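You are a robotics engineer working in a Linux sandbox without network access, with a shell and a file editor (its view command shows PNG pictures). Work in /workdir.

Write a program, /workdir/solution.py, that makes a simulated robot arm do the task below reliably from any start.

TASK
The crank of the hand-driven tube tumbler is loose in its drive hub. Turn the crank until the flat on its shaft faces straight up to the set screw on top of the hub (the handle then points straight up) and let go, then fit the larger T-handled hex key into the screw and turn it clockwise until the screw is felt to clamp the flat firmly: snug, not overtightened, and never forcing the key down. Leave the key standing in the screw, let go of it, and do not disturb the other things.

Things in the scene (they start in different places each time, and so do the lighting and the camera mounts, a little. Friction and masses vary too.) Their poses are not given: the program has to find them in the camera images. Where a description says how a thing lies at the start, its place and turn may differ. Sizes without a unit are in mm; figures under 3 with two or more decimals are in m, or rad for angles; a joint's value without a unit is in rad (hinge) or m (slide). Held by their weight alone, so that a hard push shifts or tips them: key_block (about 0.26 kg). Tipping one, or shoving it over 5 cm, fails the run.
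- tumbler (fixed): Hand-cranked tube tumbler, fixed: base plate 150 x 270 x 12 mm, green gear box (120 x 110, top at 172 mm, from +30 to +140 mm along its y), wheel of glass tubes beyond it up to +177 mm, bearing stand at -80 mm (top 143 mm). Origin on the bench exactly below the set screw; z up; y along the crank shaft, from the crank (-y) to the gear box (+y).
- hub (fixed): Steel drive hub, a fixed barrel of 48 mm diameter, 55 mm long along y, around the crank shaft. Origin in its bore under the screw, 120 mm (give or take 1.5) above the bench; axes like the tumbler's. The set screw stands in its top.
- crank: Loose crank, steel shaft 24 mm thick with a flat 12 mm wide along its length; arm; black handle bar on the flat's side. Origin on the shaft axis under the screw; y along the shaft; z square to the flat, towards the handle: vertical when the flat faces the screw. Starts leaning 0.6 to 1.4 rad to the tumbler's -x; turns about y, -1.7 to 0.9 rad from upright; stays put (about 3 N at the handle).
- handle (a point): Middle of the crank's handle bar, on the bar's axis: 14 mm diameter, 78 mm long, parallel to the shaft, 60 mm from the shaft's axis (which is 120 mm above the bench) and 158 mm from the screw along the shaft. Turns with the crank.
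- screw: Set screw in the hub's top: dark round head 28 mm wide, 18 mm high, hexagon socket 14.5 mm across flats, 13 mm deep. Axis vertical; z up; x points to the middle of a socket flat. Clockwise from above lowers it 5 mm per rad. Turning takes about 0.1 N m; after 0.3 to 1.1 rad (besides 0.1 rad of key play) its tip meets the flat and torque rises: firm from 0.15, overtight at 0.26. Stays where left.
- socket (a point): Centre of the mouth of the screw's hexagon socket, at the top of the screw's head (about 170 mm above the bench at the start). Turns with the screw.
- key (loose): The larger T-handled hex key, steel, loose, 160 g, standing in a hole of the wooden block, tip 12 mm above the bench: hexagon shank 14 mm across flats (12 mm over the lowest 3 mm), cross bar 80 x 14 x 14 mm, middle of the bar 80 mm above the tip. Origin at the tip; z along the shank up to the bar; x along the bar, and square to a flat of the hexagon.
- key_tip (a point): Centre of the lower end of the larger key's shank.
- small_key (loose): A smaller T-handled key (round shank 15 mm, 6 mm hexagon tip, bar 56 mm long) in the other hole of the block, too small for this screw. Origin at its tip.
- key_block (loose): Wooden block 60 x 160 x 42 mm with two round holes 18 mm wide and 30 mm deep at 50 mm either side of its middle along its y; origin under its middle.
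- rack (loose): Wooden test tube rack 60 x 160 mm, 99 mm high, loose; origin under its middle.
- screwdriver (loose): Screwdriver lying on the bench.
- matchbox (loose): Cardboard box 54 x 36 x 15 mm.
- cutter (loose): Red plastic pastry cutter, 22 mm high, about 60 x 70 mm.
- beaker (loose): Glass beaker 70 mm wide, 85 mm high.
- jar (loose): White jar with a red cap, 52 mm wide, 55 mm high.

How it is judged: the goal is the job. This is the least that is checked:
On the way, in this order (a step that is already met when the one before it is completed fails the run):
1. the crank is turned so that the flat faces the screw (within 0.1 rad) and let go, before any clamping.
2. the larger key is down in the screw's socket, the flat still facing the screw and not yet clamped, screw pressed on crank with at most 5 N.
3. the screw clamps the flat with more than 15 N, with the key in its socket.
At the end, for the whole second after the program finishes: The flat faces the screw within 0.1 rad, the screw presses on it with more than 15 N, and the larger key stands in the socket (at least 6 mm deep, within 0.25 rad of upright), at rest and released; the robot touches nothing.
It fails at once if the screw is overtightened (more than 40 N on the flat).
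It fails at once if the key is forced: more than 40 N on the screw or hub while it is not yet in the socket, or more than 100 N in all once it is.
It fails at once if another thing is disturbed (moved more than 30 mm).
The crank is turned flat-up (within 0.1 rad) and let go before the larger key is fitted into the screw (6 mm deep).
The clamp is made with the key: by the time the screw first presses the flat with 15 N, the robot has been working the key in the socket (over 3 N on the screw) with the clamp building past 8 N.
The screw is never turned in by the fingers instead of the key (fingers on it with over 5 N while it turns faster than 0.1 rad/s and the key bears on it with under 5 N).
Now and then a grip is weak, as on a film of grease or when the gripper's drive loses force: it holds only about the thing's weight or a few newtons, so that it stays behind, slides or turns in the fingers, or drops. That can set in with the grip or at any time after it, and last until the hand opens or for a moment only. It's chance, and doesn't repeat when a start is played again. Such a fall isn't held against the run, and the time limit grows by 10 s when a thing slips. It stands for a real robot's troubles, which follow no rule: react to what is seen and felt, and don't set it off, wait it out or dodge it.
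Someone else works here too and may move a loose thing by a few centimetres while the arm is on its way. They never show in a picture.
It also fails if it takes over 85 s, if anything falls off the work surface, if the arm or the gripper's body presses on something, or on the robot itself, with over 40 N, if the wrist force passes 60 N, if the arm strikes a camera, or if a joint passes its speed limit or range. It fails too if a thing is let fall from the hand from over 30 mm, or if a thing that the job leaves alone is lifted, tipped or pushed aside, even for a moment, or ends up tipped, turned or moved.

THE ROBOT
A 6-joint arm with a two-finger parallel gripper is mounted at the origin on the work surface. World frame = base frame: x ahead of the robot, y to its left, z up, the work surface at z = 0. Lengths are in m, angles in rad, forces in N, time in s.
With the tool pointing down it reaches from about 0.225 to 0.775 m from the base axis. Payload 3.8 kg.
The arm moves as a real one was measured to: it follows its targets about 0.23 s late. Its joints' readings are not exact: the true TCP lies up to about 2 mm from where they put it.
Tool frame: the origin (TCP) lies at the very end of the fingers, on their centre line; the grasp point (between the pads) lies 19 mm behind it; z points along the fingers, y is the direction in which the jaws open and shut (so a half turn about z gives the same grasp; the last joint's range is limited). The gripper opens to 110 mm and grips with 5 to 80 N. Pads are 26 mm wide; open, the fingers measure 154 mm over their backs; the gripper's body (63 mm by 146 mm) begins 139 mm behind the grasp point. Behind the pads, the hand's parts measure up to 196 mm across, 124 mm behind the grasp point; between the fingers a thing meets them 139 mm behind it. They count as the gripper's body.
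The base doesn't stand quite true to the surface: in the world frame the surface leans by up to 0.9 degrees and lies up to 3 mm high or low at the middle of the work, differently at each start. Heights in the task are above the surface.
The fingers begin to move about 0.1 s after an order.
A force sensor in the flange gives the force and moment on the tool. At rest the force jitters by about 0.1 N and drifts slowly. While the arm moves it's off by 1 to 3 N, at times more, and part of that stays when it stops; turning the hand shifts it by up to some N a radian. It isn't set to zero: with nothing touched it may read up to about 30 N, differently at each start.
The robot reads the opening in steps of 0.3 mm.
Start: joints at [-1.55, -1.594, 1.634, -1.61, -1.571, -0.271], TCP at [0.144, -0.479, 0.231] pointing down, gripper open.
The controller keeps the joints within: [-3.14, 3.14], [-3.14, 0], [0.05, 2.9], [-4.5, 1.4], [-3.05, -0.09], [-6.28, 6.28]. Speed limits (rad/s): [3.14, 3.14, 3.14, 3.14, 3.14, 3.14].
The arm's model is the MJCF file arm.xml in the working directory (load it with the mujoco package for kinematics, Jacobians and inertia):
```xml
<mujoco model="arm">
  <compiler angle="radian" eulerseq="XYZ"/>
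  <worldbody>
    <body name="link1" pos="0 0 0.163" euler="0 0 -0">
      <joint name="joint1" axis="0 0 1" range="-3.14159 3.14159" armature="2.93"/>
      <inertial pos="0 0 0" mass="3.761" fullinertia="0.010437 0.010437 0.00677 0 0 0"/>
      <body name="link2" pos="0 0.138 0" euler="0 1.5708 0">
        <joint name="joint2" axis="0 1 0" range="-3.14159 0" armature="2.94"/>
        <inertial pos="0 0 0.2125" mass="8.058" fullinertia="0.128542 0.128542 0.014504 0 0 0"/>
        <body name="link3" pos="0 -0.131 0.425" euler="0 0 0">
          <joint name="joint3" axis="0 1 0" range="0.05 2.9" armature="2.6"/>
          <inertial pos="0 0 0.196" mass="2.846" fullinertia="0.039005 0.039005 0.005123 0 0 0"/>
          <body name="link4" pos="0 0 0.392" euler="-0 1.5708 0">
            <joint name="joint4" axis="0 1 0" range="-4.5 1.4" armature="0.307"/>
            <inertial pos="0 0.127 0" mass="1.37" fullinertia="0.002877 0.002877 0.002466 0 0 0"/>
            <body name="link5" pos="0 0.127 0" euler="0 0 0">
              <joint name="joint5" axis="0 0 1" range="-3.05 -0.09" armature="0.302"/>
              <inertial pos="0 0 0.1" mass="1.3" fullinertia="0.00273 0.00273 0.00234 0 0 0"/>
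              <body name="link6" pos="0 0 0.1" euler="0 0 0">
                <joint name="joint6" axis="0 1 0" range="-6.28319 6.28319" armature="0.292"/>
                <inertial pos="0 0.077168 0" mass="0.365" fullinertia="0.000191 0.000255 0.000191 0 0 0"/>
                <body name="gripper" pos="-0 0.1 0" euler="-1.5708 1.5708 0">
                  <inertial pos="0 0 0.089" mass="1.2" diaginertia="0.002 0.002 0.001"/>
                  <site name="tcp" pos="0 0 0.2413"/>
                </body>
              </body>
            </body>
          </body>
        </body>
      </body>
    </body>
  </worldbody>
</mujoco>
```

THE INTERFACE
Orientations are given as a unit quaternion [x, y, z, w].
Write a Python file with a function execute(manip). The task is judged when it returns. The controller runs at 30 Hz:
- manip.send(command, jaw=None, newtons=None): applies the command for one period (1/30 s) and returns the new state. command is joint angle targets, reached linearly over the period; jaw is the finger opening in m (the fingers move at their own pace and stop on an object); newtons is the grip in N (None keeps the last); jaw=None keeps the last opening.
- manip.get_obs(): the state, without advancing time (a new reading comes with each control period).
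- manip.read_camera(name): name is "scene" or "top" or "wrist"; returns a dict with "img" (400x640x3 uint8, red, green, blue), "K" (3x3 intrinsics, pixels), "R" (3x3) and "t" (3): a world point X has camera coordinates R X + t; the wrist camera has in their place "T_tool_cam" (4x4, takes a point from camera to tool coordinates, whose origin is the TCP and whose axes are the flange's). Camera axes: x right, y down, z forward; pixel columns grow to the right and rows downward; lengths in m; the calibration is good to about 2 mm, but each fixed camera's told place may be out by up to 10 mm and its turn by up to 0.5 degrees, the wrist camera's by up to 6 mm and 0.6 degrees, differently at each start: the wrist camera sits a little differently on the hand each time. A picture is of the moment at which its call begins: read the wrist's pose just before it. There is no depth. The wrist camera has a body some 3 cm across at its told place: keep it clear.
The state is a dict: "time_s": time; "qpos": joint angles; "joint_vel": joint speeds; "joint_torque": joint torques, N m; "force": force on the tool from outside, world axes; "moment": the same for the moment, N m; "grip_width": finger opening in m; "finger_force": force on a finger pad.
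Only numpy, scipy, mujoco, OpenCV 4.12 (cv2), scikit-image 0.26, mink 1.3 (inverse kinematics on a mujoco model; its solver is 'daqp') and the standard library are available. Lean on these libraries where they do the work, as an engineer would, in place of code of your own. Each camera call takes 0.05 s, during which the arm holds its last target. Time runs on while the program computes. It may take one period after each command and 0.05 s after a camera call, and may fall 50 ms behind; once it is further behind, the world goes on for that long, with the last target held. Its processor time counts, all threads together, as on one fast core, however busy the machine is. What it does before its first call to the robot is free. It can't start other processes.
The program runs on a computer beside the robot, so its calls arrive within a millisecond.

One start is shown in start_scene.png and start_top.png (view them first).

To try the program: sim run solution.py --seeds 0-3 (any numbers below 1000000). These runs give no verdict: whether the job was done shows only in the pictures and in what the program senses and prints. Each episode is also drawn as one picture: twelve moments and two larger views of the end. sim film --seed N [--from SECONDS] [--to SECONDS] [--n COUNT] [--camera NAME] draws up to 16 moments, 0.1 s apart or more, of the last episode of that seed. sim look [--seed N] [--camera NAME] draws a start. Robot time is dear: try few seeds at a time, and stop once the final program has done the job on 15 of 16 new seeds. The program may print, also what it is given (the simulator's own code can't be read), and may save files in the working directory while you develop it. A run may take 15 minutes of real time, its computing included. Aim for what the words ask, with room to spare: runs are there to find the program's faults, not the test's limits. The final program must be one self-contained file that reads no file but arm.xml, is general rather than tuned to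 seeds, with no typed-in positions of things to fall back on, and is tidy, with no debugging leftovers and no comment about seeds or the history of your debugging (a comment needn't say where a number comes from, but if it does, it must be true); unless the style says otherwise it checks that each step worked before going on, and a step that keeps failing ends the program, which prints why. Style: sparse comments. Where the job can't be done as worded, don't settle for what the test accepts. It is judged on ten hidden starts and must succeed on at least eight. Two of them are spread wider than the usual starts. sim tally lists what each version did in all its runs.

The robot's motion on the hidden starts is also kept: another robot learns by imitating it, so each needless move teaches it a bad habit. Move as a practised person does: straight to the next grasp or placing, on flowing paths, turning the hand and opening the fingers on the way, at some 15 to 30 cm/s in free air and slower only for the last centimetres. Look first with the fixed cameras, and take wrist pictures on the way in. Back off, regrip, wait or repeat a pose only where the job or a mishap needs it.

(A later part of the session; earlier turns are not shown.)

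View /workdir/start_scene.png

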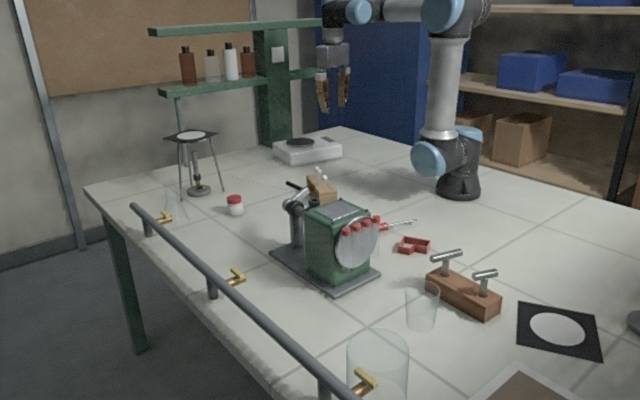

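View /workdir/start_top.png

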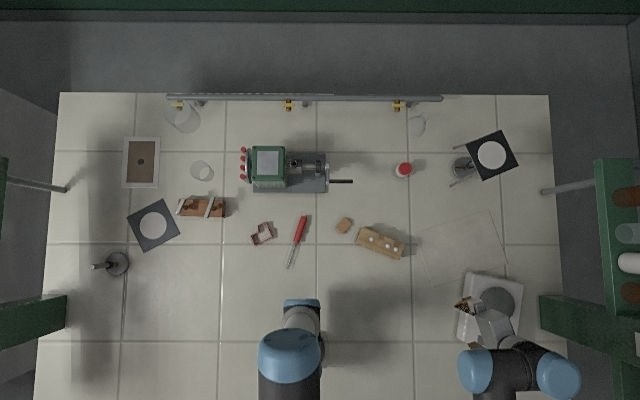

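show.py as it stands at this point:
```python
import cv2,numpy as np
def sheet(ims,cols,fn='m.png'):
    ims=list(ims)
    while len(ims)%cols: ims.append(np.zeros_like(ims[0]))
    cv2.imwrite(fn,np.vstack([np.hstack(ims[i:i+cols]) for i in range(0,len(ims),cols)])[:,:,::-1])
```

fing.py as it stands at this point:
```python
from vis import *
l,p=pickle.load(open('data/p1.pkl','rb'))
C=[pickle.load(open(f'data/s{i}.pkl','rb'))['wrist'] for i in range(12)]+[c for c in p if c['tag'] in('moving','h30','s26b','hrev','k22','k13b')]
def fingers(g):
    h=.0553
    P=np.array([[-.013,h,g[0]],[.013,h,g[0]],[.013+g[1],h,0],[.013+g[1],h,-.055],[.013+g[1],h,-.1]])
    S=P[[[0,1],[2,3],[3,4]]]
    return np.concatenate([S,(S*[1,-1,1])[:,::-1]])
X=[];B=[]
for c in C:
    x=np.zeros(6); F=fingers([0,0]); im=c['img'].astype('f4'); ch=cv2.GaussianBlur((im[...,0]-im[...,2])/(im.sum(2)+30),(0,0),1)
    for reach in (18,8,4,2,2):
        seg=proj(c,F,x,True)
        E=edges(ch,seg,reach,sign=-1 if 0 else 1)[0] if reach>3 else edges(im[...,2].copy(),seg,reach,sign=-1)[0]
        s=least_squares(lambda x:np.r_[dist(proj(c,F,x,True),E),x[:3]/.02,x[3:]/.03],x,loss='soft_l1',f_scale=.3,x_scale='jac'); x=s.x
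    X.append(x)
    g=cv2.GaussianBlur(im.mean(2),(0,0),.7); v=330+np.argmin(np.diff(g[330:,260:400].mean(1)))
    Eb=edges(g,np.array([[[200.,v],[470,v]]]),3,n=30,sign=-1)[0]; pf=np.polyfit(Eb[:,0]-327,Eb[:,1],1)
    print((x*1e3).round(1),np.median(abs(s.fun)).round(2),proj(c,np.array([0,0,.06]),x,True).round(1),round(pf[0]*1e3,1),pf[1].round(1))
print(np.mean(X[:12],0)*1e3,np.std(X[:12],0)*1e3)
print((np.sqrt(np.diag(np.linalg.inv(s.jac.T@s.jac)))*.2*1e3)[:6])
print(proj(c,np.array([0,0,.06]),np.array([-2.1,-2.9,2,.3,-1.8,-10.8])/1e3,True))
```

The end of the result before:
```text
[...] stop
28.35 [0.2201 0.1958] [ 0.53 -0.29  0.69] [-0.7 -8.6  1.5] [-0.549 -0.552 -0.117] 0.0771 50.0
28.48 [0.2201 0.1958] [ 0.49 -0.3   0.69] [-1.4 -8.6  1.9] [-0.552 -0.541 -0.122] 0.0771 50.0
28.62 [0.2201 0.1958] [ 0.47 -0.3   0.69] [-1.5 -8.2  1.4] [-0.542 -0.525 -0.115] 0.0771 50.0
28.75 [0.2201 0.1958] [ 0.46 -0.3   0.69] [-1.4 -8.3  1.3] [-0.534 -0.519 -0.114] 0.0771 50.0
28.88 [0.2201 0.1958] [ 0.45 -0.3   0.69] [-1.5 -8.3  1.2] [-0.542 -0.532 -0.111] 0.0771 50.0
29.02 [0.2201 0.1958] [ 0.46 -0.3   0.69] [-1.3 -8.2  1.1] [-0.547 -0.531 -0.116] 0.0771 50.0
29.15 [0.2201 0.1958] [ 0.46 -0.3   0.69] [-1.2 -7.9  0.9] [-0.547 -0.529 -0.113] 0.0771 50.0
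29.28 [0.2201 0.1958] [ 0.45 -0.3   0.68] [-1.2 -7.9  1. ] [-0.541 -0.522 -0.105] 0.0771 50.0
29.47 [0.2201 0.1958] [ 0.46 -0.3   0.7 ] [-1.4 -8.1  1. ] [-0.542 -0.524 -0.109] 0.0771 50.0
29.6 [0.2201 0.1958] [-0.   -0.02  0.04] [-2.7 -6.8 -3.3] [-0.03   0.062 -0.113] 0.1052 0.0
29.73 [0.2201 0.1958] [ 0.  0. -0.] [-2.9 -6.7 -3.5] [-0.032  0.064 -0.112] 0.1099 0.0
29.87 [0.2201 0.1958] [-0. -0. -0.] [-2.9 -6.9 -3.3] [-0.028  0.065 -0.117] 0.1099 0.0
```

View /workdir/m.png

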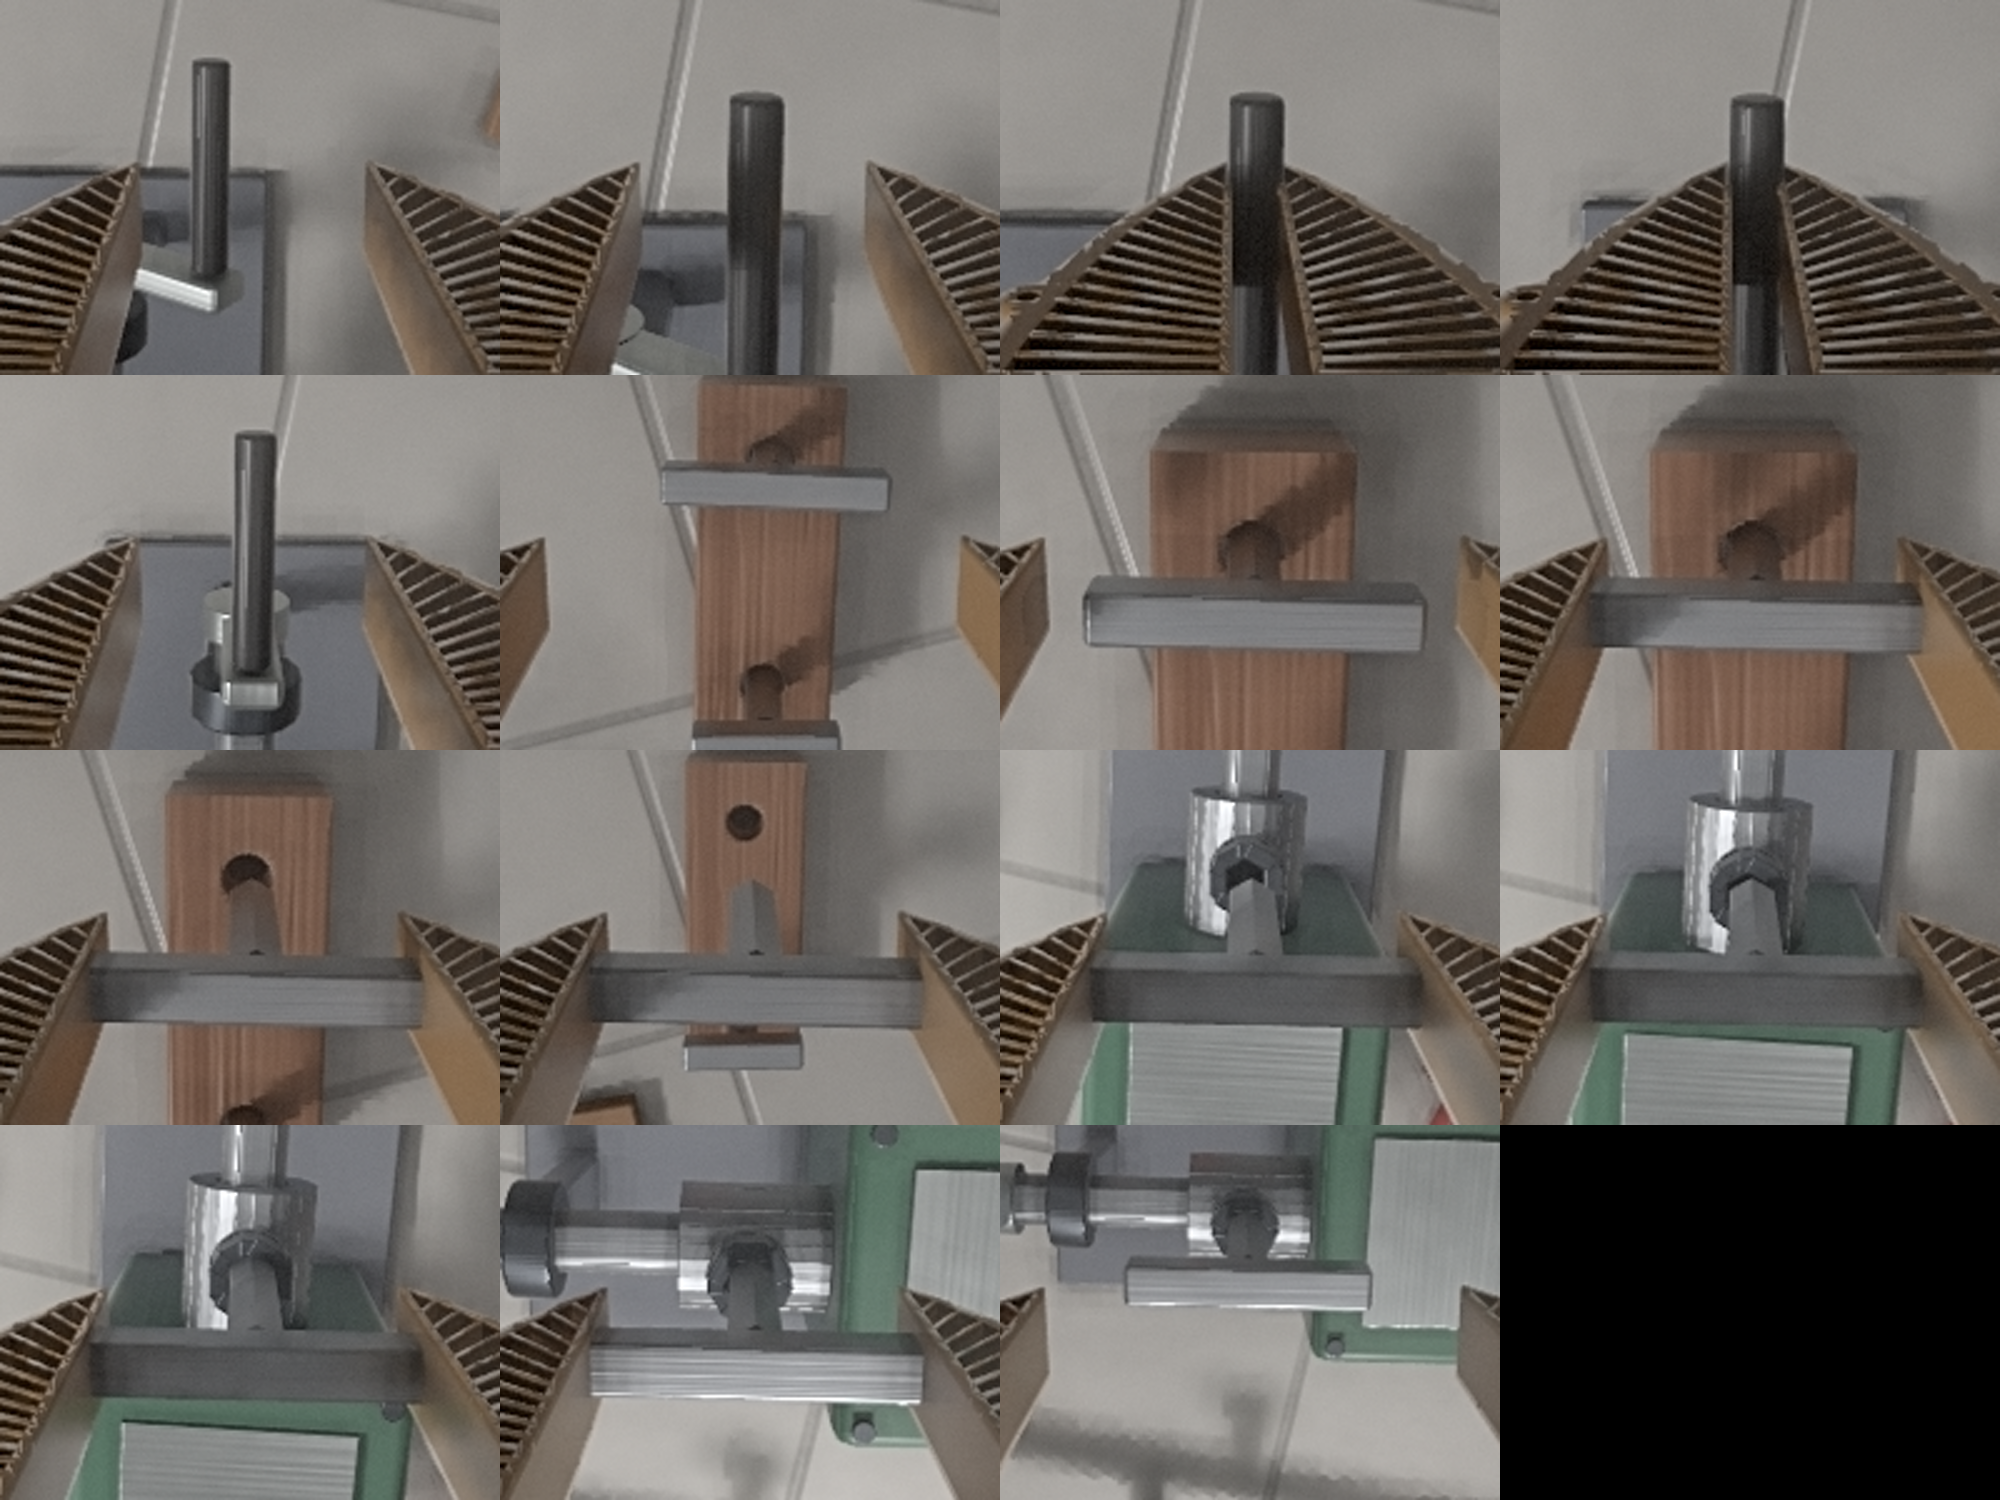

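```bash
cd /workdir; cat > part_vis.py <<'E'
"""Set the tumbler's crank upright, then tighten its set screw with the larger hex key."""
from collections import deque, namedtuple

import cv2
import mujoco
import numpy as np
from scipy.spatial.transform import Rotation

cv2.setNumThreads(1)

DT = 1 / 30
UP = np.array([0.0, 0.0, 1.0])
TOOL_DOWN = np.diag([1.0, -1.0, -1.0])
# The key is held by the ends of its bar, which leaves its tip in the wrist camera's view.
KEY_IN_TOOL = np.array([[0.0, 1.0, 0.0], [1.0, 0.0, 0.0], [0.0, 0.0, -1.0]])

SOCKET_HEIGHT, SOCKET_DEPTH, SOCKET_FLATS = 0.170, 0.013, 0.0145
SHAFT_HEIGHT, CRANK_RADIUS = 0.120, 0.060
BLOCK_HEIGHT, HOLE_OFFSET, BAR_OVER_BLOCK = 0.042, 0.050, 0.050
BAR_LENGTH, SMALL_BAR_LENGTH, KEY_WIDTH, KEY_LENGTH, PILOT = 0.080, 0.056, 0.014, 0.080, 0.003


class Failure(Exception):
    pass


def turn(rotvec):
    return Rotation.from_rotvec(rotvec).as_matrix()


def yawed(angle):
    return turn(np.multiply.outer(angle, UP))


def tilted(xy):
    return turn(xy @ np.eye(2, 3))


def unit(v):
    return v / np.linalg.norm(v, axis=-1, keepdims=True)


def nearest(angle, reference, period):
    return reference + (angle - reference + period / 2) % period - period / 2


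# ---------------------------------------------------------------- vision

# Layout of the estimated state. KEY and HELD place the bar's middle in the world and in the hand.
MOUNT, LEAN = slice(0, 6), slice(6, 8)
SOCKET, TUMBLER_YAW, SCREW_YAW, CRANK = slice(8, 11), 11, 12, 13
BLOCK, BLOCK_YAW = slice(14, 17), 17
KEY, KEY_YAW, KEY_TILT = slice(18, 21), 21, slice(22, 24)
HELD, HELD_TURN = slice(24, 27), slice(27, 30)
STATE_SIZE = 30


class View:
    """A picture; the wrist camera's pose depends on the estimated mount."""

    def __init__(self, shot, tool=None, opening=None):
        self.shot, self.tool, self.opening = shot, tool, opening
        self.img = shot["img"].astype(np.float32)
        self.K = np.asarray(shot["K"])
        self.clear = np.zeros(self.img.shape[:2], np.uint8)
        self.clear[4:-4, 4:-4] = 1

    def to_world(self, points):
        return self.tool[0] + points @ self.tool[1].T

    def pose(self, X):
        if self.tool is None:
            R = np.asarray(self.shot["R"])
            return (-R.T @ self.shot["t"])[None], R.T[None]
        T, mount = np.asarray(self.shot["T_tool_cam"]), X[:, MOUNT]
        return self.to_world(T[:3, 3] + mount[:, :3]), self.tool[1] @ turn(mount[:, 3:]) @ T[:3, :3]

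    def project(self, X, points):
        eye, R = self.pose(X)
        rays = (points - eye[:, None]) @ (R @ self.K.T)
        return (rays[..., :2] / rays[..., 2:]).astype(np.float32)

    def sample(self, uv):
        grid = np.ascontiguousarray(uv.reshape(len(uv), -1, 2), np.float32)
        rgb = cv2.remap(self.img, grid, None, cv2.INTER_LINEAR, borderMode=cv2.BORDER_REPLICATE)
        return rgb.reshape(*uv.shape[:-1], 3)

    def sees(self, uv):
        grid = np.ascontiguousarray(uv.reshape(len(uv), -1, 2), np.float32)
        return cv2.remap(self.clear, grid, None, cv2.INTER_NEAREST).reshape(uv.shape[:-1]) > 0

    def hide(self, x, points):
        hull = cv2.convexHull(self.project(x[None], points[None])[0].round().astype(np.int32))
        cv2.fillConvexPoly(self.clear, hull, 0)

    def hide_hand(self, x):
        profile = [(-0.003, 0.005), (0.024, -0.04), (0.045, -0.125), (-0.003, -0.125), (0, -0.15)]
        for side in (-1, 1):
            finger = [(a, side * (self.opening / 2 + b), c) for a in (-0.015, 0.015) for b, c in profile]
            self.hide(x, self.to_world(np.array(finger)))
        body = [(a, b, -0.155) for a in (-0.0185, 0.03) for b in (-0.1, 0.1)]
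        self.hide(x, self.to_world(np.array(body)))

    def plan(self, x, centre, half_size, cell):
        """The picture resampled on a level plane: points, colours, visibility."""
        a, b = (np.arange(-h, h, cell) for h in half_size)
        points = centre + np.stack(np.meshgrid(a, b, [0.0], indexing="ij"), -1)[:, :, 0]
        uv = self.project(x[None], points.reshape(1, -1, 3)).reshape(len(a), len(b), 2)
        rgb, seen = self.sample(uv), self.sees(uv)
        grey = np.median(self.img[60:300:6, 100:540:6].reshape(-1, 3), axis=0)
        return points, rgb * (grey.mean() / grey), seen


def mix(rgb, weights):
    return rgb @ np.float32(weights)


def darkness(rgb):
    return mix(rgb, (-0.3, -0.5, -0.2))


def greenness(rgb):
    return mix(rgb, (-200, 300, -100)) / (mix(rgb, (1, 1, 1)) + 30)


def warmth(rgb):
    return mix(rgb, (300, 0, -300)) / (mix(rgb, (1, 1, 1)) + 30)


def outline(corners):
    """Edges as consecutive point pairs; anticlockwise from above puts the inside on their left."""
    return np.stack([corners, np.roll(corners, -1, axis=0)], 1).reshape(-1, 3)


def rectangle(half_x, y0, y1, z):
    return outline(np.array([(half_x, y0, z), (half_x, y1, z), (-half_x, y1, z), (-half_x, y0, z)]))


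def hexagon(flats, z=0.0):
    a = np.pi / 6 + np.arange(6) * np.pi / 3
    return np.c_[np.cos(a), np.sin(a), 0 * a] * flats / np.sqrt(3) + z * UP


def place(points, origin, R):
    return origin[:, None] + points @ R.transpose(0, 2, 1)


def tumbler_frame(X):
    return X[:, SOCKET], tilted(X[:, LEAN]) @ yawed(X[:, TUMBLER_YAW])


def block_frame(X):
    return X[:, BLOCK], tilted(X[:, LEAN]) @ yawed(X[:, BLOCK_YAW])


def key_frame(X):
    return X[:, KEY], yawed(X[:, KEY_YAW]) @ tilted(X[:, KEY_TILT])


def held_frame(X, view):
    return view.to_world(X[:, HELD]), view.tool[1] @ turn(X[:, HELD_TURN]) @ KEY_IN_TOOL


def handle_point(lean, along):
    """A point of the handle's axis, from the socket, in the tumbler's axes."""
    return np.stack([-CRANK_RADIUS * np.sin(lean), along + 0 * lean,
                     CRANK_RADIUS * np.cos(lean) + SHAFT_HEIGHT - SOCKET_HEIGHT], -1)


def finger_edges(X, view):
    y = view.opening / 2
    left = np.array([(0.013, y, -0.09), (0.013, y, -0.05), (0.013, y, -0.05), (0.013, y, 0),
                     (0.013, y, 0), (-0.013, y, 0)])
    return view.to_world(np.vstack([left, left[::-1] * (1, -1, 1)]))[None]


def lid_edges(X, view):
    return place(rectangle(0.0398, 0.0505, 0.1195, 0.0034), *tumbler_frame(X))


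def plate_edges(X, view):
    corners = [(-0.075, 0.0), (-0.075, -0.12), (0.0, -0.12), (0.075, -0.12), (0.075, 0.0)]
    edges = outline(np.c_[corners, [0.011 - SOCKET_HEIGHT] * 5])[:-2]
    return place(edges, *tumbler_frame(X))


def socket_edges(X, view):
    return place(outline(hexagon(SOCKET_FLATS)), X[:, SOCKET], yawed(X[:, SCREW_YAW]))


def handle_edges(X, view):
    ends = np.stack([handle_point(X[:, CRANK], y) for y in (-0.122, -0.16, -0.197)], 1)
    root, middle, end = place(ends, *tumbler_frame(X)).transpose(1, 0, 2)
    side = 0.007 * unit(np.cross(root - end, view.pose(X)[0] - middle))
    return np.stack([root - side, middle - side, middle - side, end - side, end - side, end + side,
                     end + side, middle + side, middle + side, root + side], 1)


def block_edges(X, view):
    corners = [(0.03, -0.08), (0.03, 0), (0.03, 0.08), (-0.03, 0.08), (-0.03, 0), (-0.03, -0.08)]
    return place(outline(np.c_[corners, np.zeros(6)]), *block_frame(X))


def prism_silhouette(ring, height, eye):
    """Outline of an upright prism on a ring of corners, as seen from the eye."""
    following = np.roll(ring, -1, axis=0)
    facing = np.sum(np.cross(following - ring, UP) * (eye - ring), axis=1) > 0
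    top_seen = eye[2] > ring[0, 2] + height
    edges = []
    for i, (a, b) in enumerate(zip(ring, following)):
        if facing[i]:
            edges.append((a, b))
        if facing[i] != top_seen:
            edges.append((a + height * UP, b + height * UP))
        if facing[i] != facing[i - 1]:
            edges.append((a, a + height * UP))
    return np.array(edges)


def local_eye(X, view, frame):
    return (view.pose(X[:1])[0][0] - frame[0][0]) @ frame[1][0]


def bar_outline(X, view, frame, length):
    half = KEY_WIDTH / 2
    edges = prism_silhouette(rectangle(length / 2, -half, half, -half)[::2], KEY_WIDTH, local_eye(X, view, frame))
    pieces = []
    for a, b in edges[edges[:, 0, 2] == edges[:, 1, 2]]:
        pieces += [a, (a + b) / 2, (a + b) / 2, b] if a[1] == b[1] else [a, b]
    return place(np.array(pieces), *frame)


def shank_outline(X, view, frame):
    edges = prism_silhouette(hexagon(KEY_WIDTH, PILOT - KEY_LENGTH), 0.04, local_eye(X, view, frame))
    return place(edges[edges[:, 0, 2] < 0.01 - KEY_LENGTH].reshape(-1, 3), *frame)


# tone is greater inside the outline than outside; without one, any change of colour is an edge.
Part = namedtuple("Part", "edges tone")
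FINGERS_ROUGH = Part(finger_edges, warmth)
FINGERS = Part(finger_edges, lambda rgb: -rgb[..., 2])
LID = Part(lid_edges, lambda rgb: -greenness(rgb))
PLATE = Part(plate_edges, lambda rgb: mix(rgb, (-2, 0, 1.4)))
SOCKET_MOUTH = Part(socket_edges, darkness)
HANDLE = Part(handle_edges, darkness)
BLOCK_TOP = Part(block_edges, lambda rgb: mix(rgb, (1, 0, -1)))
BAR = Part(lambda X, view: bar_outline(X, view, key_frame(X), BAR_LENGTH), None)
SMALL_BAR = Part(lambda X, view: bar_outline(X, view, key_frame(X), SMALL_BAR_LENGTH), None)
SHANK = Part(lambda X, view: shank_outline(X, view, key_frame(X)), None)
HELD_BAR = Part(lambda X, view: bar_outline(X, view, held_frame(X, view), view.opening), None)
HELD_SHANK = Part(lambda X, view: shank_outline(X, view, held_frame(X, view)), None)


def edge_points(X, view, part, count):
    """Pixels along a part's edges, and the inward normals there, for each state in X."""
    uv = view.project(X, part.edges(X, view))
    start, along = uv[:, ::2], uv[:, 1::2] - uv[:, ::2]
    share = np.linspace(0.18, 0.82, count, dtype=np.float32)[:, None]
    points = (start[:, :, None] + along[:, :, None] * share).reshape(len(uv), -1, 2)
    return points, np.repeat(unit(along[..., ::-1] * np.float32((1, -1))), count, axis=1)


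def contrast(part, inside, outside):
    if part.tone is not None:
        return part.tone(inside) - part.tone(outside)
    change = inside - outside
    return np.hypot(darkness(change), mix(change, (1, 0, -1)))


class Scene:
    """Gaussian estimate of the camera mount and the things, updated by fitting edges in pictures."""

    def __init__(self):
        self.x = np.zeros(STATE_SIZE)
        self.P = np.eye(STATE_SIZE) * 1e-6
        self.noise = np.random.default_rng(0).standard_normal((1500, STATE_SIZE))
        self.noise[0] = 0
        self.assume(MOUNT, 0, [0.004] * 3 + [0.005] * 3)
        self.assume(LEAN, 0, 0.007)

    def assume(self, index, value, sigma):
        i = np.arange(STATE_SIZE)[index]
        self.x[index] = value
        self.P[index, :] = self.P[:, index] = 0
        self.P[i, i] = np.square(sigma)

    def loosen(self, index, sigma):
        i = np.arange(STATE_SIZE)[index]
        self.P[i, i] += np.square(sigma)

    def score(self, X, view, parts, gap):
        total = []
        for part in parts:
            points, normals = edge_points(X, view, part, 3)
            step = contrast(part, view.sample(points + gap * normals), view.sample(points - gap * normals))
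            total.append(np.tanh(step / 30) * view.sees(points))
        return np.hstack(total).mean(axis=1)

    def search(self, view, parts, count=800):
        """The state, within the present uncertainty, whose edges best match the picture."""
        best, root = self.x, np.linalg.cholesky(self.P)
        for spread, n, gap in ((1.2, count, 2.5), (0.35, count // 4, 1.5), (0.12, count // 4, 1.0)):
            X = best + spread * self.noise[:n] @ root.T
            best = X[self.score(X, view, parts, gap).argmax()]
        return best

    def match(self, x, view, part, reach):
        """The strongest edge near each model point, and how far to trust it."""
        points, normals = (a[0] for a in edge_points(x[None], view, part, 6))
        offsets = np.arange(-reach - 1, reach + 1.1, 0.5)
        rgb = view.sample(points[:, None] + normals[:, None] * offsets[:, None])
        step = contrast(part, rgb[:, 3:], rgb[:, :-3])
        k = step[:, 1:-1].argmax(axis=1) + 1
        before, peak, after = (step[np.arange(len(k)), k + i] for i in (-1, 0, 1))
        shift = np.clip((after - before) / np.maximum(2 * (2 * peak - before - after), 1e-6), -1, 1)
        found = points + normals * (offsets[k] + 0.75 + shift / 2)[:, None]
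        seen = view.sees(points)
        return found, np.clip((peak - 4) / 10, 0, 1) * (peak >= np.maximum(before, after)) * seen, seen

    def fit(self, view, parts, start=None, need=0.5):
        """Iterated Kalman update, kept only if enough of the visible outline is found. Returns that share."""
        x, prior = (self.x if start is None else start).copy(), np.linalg.inv(self.P)
        nudges = np.vstack([np.zeros(STATE_SIZE), 1e-4 * np.eye(STATE_SIZE)])
        for reach in (3.0, 2.0, 1.5, 1.5):
            errors, trust, seen = [], [], []
            for part in parts:
                found, weight, visible = self.match(x, view, part, reach)
                points, normals = edge_points(x + nudges, view, part, 6)
                errors.append(np.sum((points - found) * normals, axis=2))
                trust.append(weight)
                seen.append(visible)
            errors, trust, seen = np.hstack(errors), np.hstack(trust), np.hstack(seen)
            J, step = (errors[1:] - errors[0]).T / 1e-4, np.zeros(STATE_SIZE)
            for _ in range(3):
                weight = trust / (1 + ((errors[0] + J @ step) / (0.35 * reach)) ** 2) / 0.6 ** 2
                information = prior + (J.T * weight) @ J
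                step = np.linalg.solve(information, prior @ (self.x - x) - J.T @ (weight * errors[0]))
            x += step
        support = np.sum((trust > 0.2) & (abs(errors[0] + J @ step) < 1)) / max(seen.sum(), 0.3 * len(seen))
        if support < need:
            return 0.0
        covariance = np.linalg.inv(information)
        self.x, self.P = x, (covariance + covariance.T) / 2
        return support

    def find(self, view, parts, count=800, need=0.5):
        return self.fit(view, parts, self.search(view, parts, count), need)

    def on_tumbler(self, point):
        return place(point[None], *tumbler_frame(self.x[None]))[0, 0]


def spot_tumbler(scene, view):
    """Rough pose from the top camera: the green rim round the lid, and the black handle."""
    points, rgb, _ = view.plan(scene.x, np.array([0.55, 0, 0.172]), (0.38, 0.55), 0.004)
    green = np.clip(greenness(rgb) / 20, 0, 1)
    rim = cv2.blur(green, (27, 27)) - cv2.blur(green, (17, 17))
    lid = points[np.unravel_index(rim.argmax(), rim.shape)]
    if rim.max() < 0.15:
        raise Failure("the tumbler is not in the top camera's picture")
    best = None
    for yaws, leans in ((np.arange(-np.pi, np.pi, 0.02), np.arange(0.6, 1.5, 0.25)),):
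        X = np.tile(scene.x, (len(yaws) * len(leans), 1))
        X[:, TUMBLER_YAW], X[:, CRANK] = (a.ravel() for a in np.meshgrid(yaws, leans))
        X[:, SOCKET] = lid - yawed(X[:, TUMBLER_YAW]) @ (0, 0.085, 0.002)
        best = X[scene.score(X, view, [HANDLE, LID], 1.5).argmax()]
    scene.assume(SOCKET, best[SOCKET], (0.005, 0.005, 0.001))
    scene.assume(TUMBLER_YAW, best[TUMBLER_YAW], 0.04)
    scene.assume(CRANK, 1.0, 0.25)
    if not scene.fit(view, [HANDLE, LID, PLATE], best, need=0.4):
        raise Failure("the tumbler's outline does not match the top camera's picture")
    scene.assume(LEAN, 0, 0.007)
    scene.assume(SOCKET, scene.x[SOCKET], (0.01, 0.01, 0.004))
    scene.assume(TUMBLER_YAW, scene.x[TUMBLER_YAW], 0.015)
    scene.assume(CRANK, scene.x[CRANK], 0.1)
    scene.assume(SCREW_YAW, 0, 0.35)


def wooden_things(scene, view, centre, half_size, cell):
    """Middles and yaws of block-sized patches of wood, the darker and redder (the block) first."""
    points, rgb, seen = view.plan(scene.x, centre, half_size, cell)
    hue = mix(rgb, (0, 1, -1)) / np.maximum(mix(rgb, (1, 0, -1)), 1)
    wood = ((warmth(rgb) > 25) & (hue > 0.17) & (hue < 0.8) & seen).astype(np.float32)
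    span = np.arange(-round(0.1 / cell), round(0.1 / cell) + 1) * cell
    grid = np.stack(np.meshgrid(span, span, indexing="ij"), -1)
    yaws, scores = np.arange(0, np.pi, np.pi / 24), []
    for yaw in yaws:
        outside = (abs(grid @ yawed(yaw)[:2, :2]) - (0.03, 0.08)).max(axis=2)
        kernel = ((outside < 0) - 0.7 * ((outside >= 0) & (outside < 0.012))) / np.sum(outside < 0)
        scores.append(cv2.filter2D(wood, -1, kernel.astype(np.float32), borderType=cv2.BORDER_CONSTANT))
    scores = np.array(scores)
    best, found = scores.max(axis=0), []
    while best.max() > 0.35:
        i, j = np.unravel_index(best.argmax(), best.shape)
        distance = np.linalg.norm(points - points[i, j], axis=2)
        patch = (distance < 0.06) & (wood > 0)
        paleness = np.median(hue[patch]) + np.median(rgb[patch][:, 1]) / 400
        found.append((paleness, points[i, j], yaws[scores[:, i, j].argmax()]))
        best[distance < 0.11] = 0
    return [f[1:] + f[:1] for f in sorted(found, key=lambda f: f[0])]


def spot_bar(scene, view, part, centre):
    """Best state and score of a level bar near a point, over all its turns."""
    yaws, shifts = (a.ravel() for a in np.meshgrid(np.arange(0, np.pi, 0.06), np.arange(-0.006, 0.007, 0.002)))
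    X = np.tile(scene.x, (len(yaws), 1))
    X[:, KEY], X[:, KEY_YAW], X[:, KEY_TILT] = centre + yawed(yaws)[:, :, 1] * shifts[:, None], yaws, 0
    best = X[scene.score(X, view, [part], 1.5).argmax()]
    X = np.tile(best, (200, 1))
    X[:, KEY] += (scene.noise[:200, :3] * (0.003, 0.001, 0)) @ yawed(best[KEY_YAW]).T
    X[:, KEY_YAW] += 0.025 * scene.noise[:200, 3]
    scores = scene.score(X, view, [part], 1.0)
    return X[scores.argmax()], scores.max()


def spot_key(scene, view, middle, yaw):
    """Fit the block, then tell which of its holes has the longer bar."""
    scene.assume(BLOCK, middle, (0.005, 0.005, 0.004))
    scene.assume(BLOCK_YAW, yaw, 0.06)
    if not scene.find(view, [BLOCK_TOP], 400, need=0.4):
        return False
    holes = np.array([(0, side * HOLE_OFFSET, BAR_OVER_BLOCK) for side in (-1, 1)])
    holes = place(holes, *block_frame(scene.x[None]))[0]
    large = [spot_bar(scene, view, BAR, hole) for hole in holes]
    small = [spot_bar(scene, view, SMALL_BAR, hole) for hole in holes]
    scene.dbg = np.array([large[0][1], small[1][1], large[1][1], small[0][1]])
    best = large[int(large[1][1] + small[0][1] > large[0][1] + small[1][1])][0]
    scene.assume(KEY, best[KEY], (0.003, 0.003, 0.002))
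    scene.assume(KEY_YAW, best[KEY_YAW], 0.05)
    scene.assume(KEY_TILT, 0, 0.01)
    return scene.fit(view, [BAR])
E
cat > dv.py <<'E'
import pickle,time,cv2,numpy as np
from show import sheet
np.set_printoptions(precision=4,suppress=True,linewidth=190)
def overlay(view,x,parts,box=(0,0,640,400),s=1,mask=True):
    u,v,w,h=box; im=view.shot['img'].copy()
    if mask: im[view.clear==0]=im[view.clear==0]*[.8,.8,1]
    im=cv2.resize(im[v:v+h,u:u+w],None,fx=s,fy=s,interpolation=cv2.INTER_CUBIC)
    for p in parts:
        uv=(view.project(x[None],p.edges(x[None],view))[0]-[u,v]+.5)*s-.5
        for a,b in uv.reshape(-1,2,2): cv2.line(im,tuple((a*16).astype(int)),tuple((b*16).astype(int)),(255,255,0),1,cv2.LINE_AA,4)
    return im
E
cat > t1.py <<'E'
from dv import *; from part_vis import *
ims=[]
for i in range(12):
    d=pickle.load(open(f'data/s{i}.pkl','rb')); sc=Scene(); t0=time.process_time(); v=View(d['top']); spot_tumbler(sc,v); t1=time.process_time()
    W=wooden_things(sc,v,np.array([.48,0,.042]),(.36,.62),.006); t2=time.process_time(); ok=spot_key(sc,v,*W[0][:2]); t3=time.process_time()
    w=View(d['wrist'],(np.zeros(3),np.eye(3)),.1105); r=sc.fit(w,[FINGERS],sc.search(w,[FINGERS_ROUGH,FINGERS])); t4=time.process_time()
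    print(i,sc.x[8:14],[round(float(a[2]),2) for a in W],round(ok,2),sc.dbg.round(2),round(r,2),(sc.x[MOUNT]*1e3).round(1),np.diff([t0,t1,t2,t3,t4]).round(3))
    ims.append(overlay(v,sc.x,[LID,HANDLE,PLATE,BLOCK_TOP,BAR],(140,100,320,190),2))
sheet(ims,3)
E
OMP_NUM_THREADS=1 python t1.py
```

View /workdir/m.png

```text
0 [ 0.7228 -0.0176  0.1702 -0.2039  0.      0.9574] [0.61, 0.71] 0.89 [0.52 0.69 0.68 0.59] 0.97 [-3.3  2.6  2.9  5.4  1.1  4.8] [0.017 0.038 0.013 0.007]
1 [0.6448 0.0168 0.1699 0.1556 0.     0.8369] [0.55, 0.88] 0.69 [0.57 0.59 0.64 0.71] 1.0 [-0.9 -3.9  1.9  0.3 -1.   3.1] [0.016 0.039 0.013 0.007]
2 [0.692  0.1178 0.1703 0.0746 0.     0.6092] [0.58, 0.84] 0.5 [0.53 0.61 0.58 0.57] 0.97 [-4.   0.9  0.6 -3.7  2.8 -0.3] [0.015 0.038 0.012 0.006]
3 [0.5847 0.1113 0.1701 0.0026 0.     1.2406] [0.52, 0.79] 0.94 [0.67 0.6  0.68 0.8 ] 0.97 [ 1.   0.8  4.8  2.1 -0.8  3.6] [0.015 0.037 0.013 0.007]
4 [ 0.6958 -0.0217  0.1699 -0.195   0.      0.5952] [0.55, 0.72] 0.53 [0.59 0.56 0.5  0.62] 0.89 [ 2.   1.1 -0.4  1.1  1.1  1.8] [0.014 0.035 0.012 0.006]
5 [ 0.6606  0.0375  0.17   -0.1111  0.      1.2381] [0.56, 0.79] 0.75 [0.5  0.62 0.73 0.67] 0.97 [ 5.2  1.2 -1.  -3.5  2.3 -1.8] [0.013 0.034 0.012 0.006]
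6 [ 0.517  -0.0404  0.1701 -0.0379  0.      0.8528] [0.57] 0.5 [0.53 0.61 0.64 0.51] 1.0 [-0.2  1.1  5.7 -3.6  4.   2.3] [0.014 0.036 0.013 0.006]
7 [ 0.5634 -0.0329  0.1702 -0.1012  0.      0.7843] [0.52, 0.8] 0.97 [0.52 0.59 0.66 0.73] 1.0 [-0.1 -1.3  2.6 -0.9 -1.6  2.5] [0.015 0.036 0.013 0.006]
8 [ 0.6231 -0.0444  0.1702  0.1089  0.      1.2802] [0.6] 0.0 [0.63 0.73 0.62 0.64] 0.94 [-1.3 -2.   2.7 -4.2  2.1 -1.1] [0.014 0.036 0.013 0.007]
9 [ 0.7047 -0.0455  0.1701  0.0952  0.      1.276 ] [0.54, 0.68] 0.94 [0.65 0.72 0.56 0.53] 0.97 [ 0.8  2.2  3.  -3.5  4.2  1.1] [0.013 0.037 0.013 0.006]
10 [ 0.7103  0.0827  0.17   -0.1588  0.      0.976 ] [0.55] 0.5 [0.44 0.57 0.49 0.43] 1.0 [-2.6 -2.6 -1.8  6.3 -0.4  4.9] [0.016 0.036 0.013 0.007]
11 [ 0.5452  0.0789  0.17   -0.018   0.      0.9004] [0.6, 0.81, 0.82] 0.78 [0.87 0.92 0.74 0.77] 0.92 [-4.2  1.8 -0.3 -5.3  3.1 -0.9] [0.015 0.041 0.014 0.007]
```

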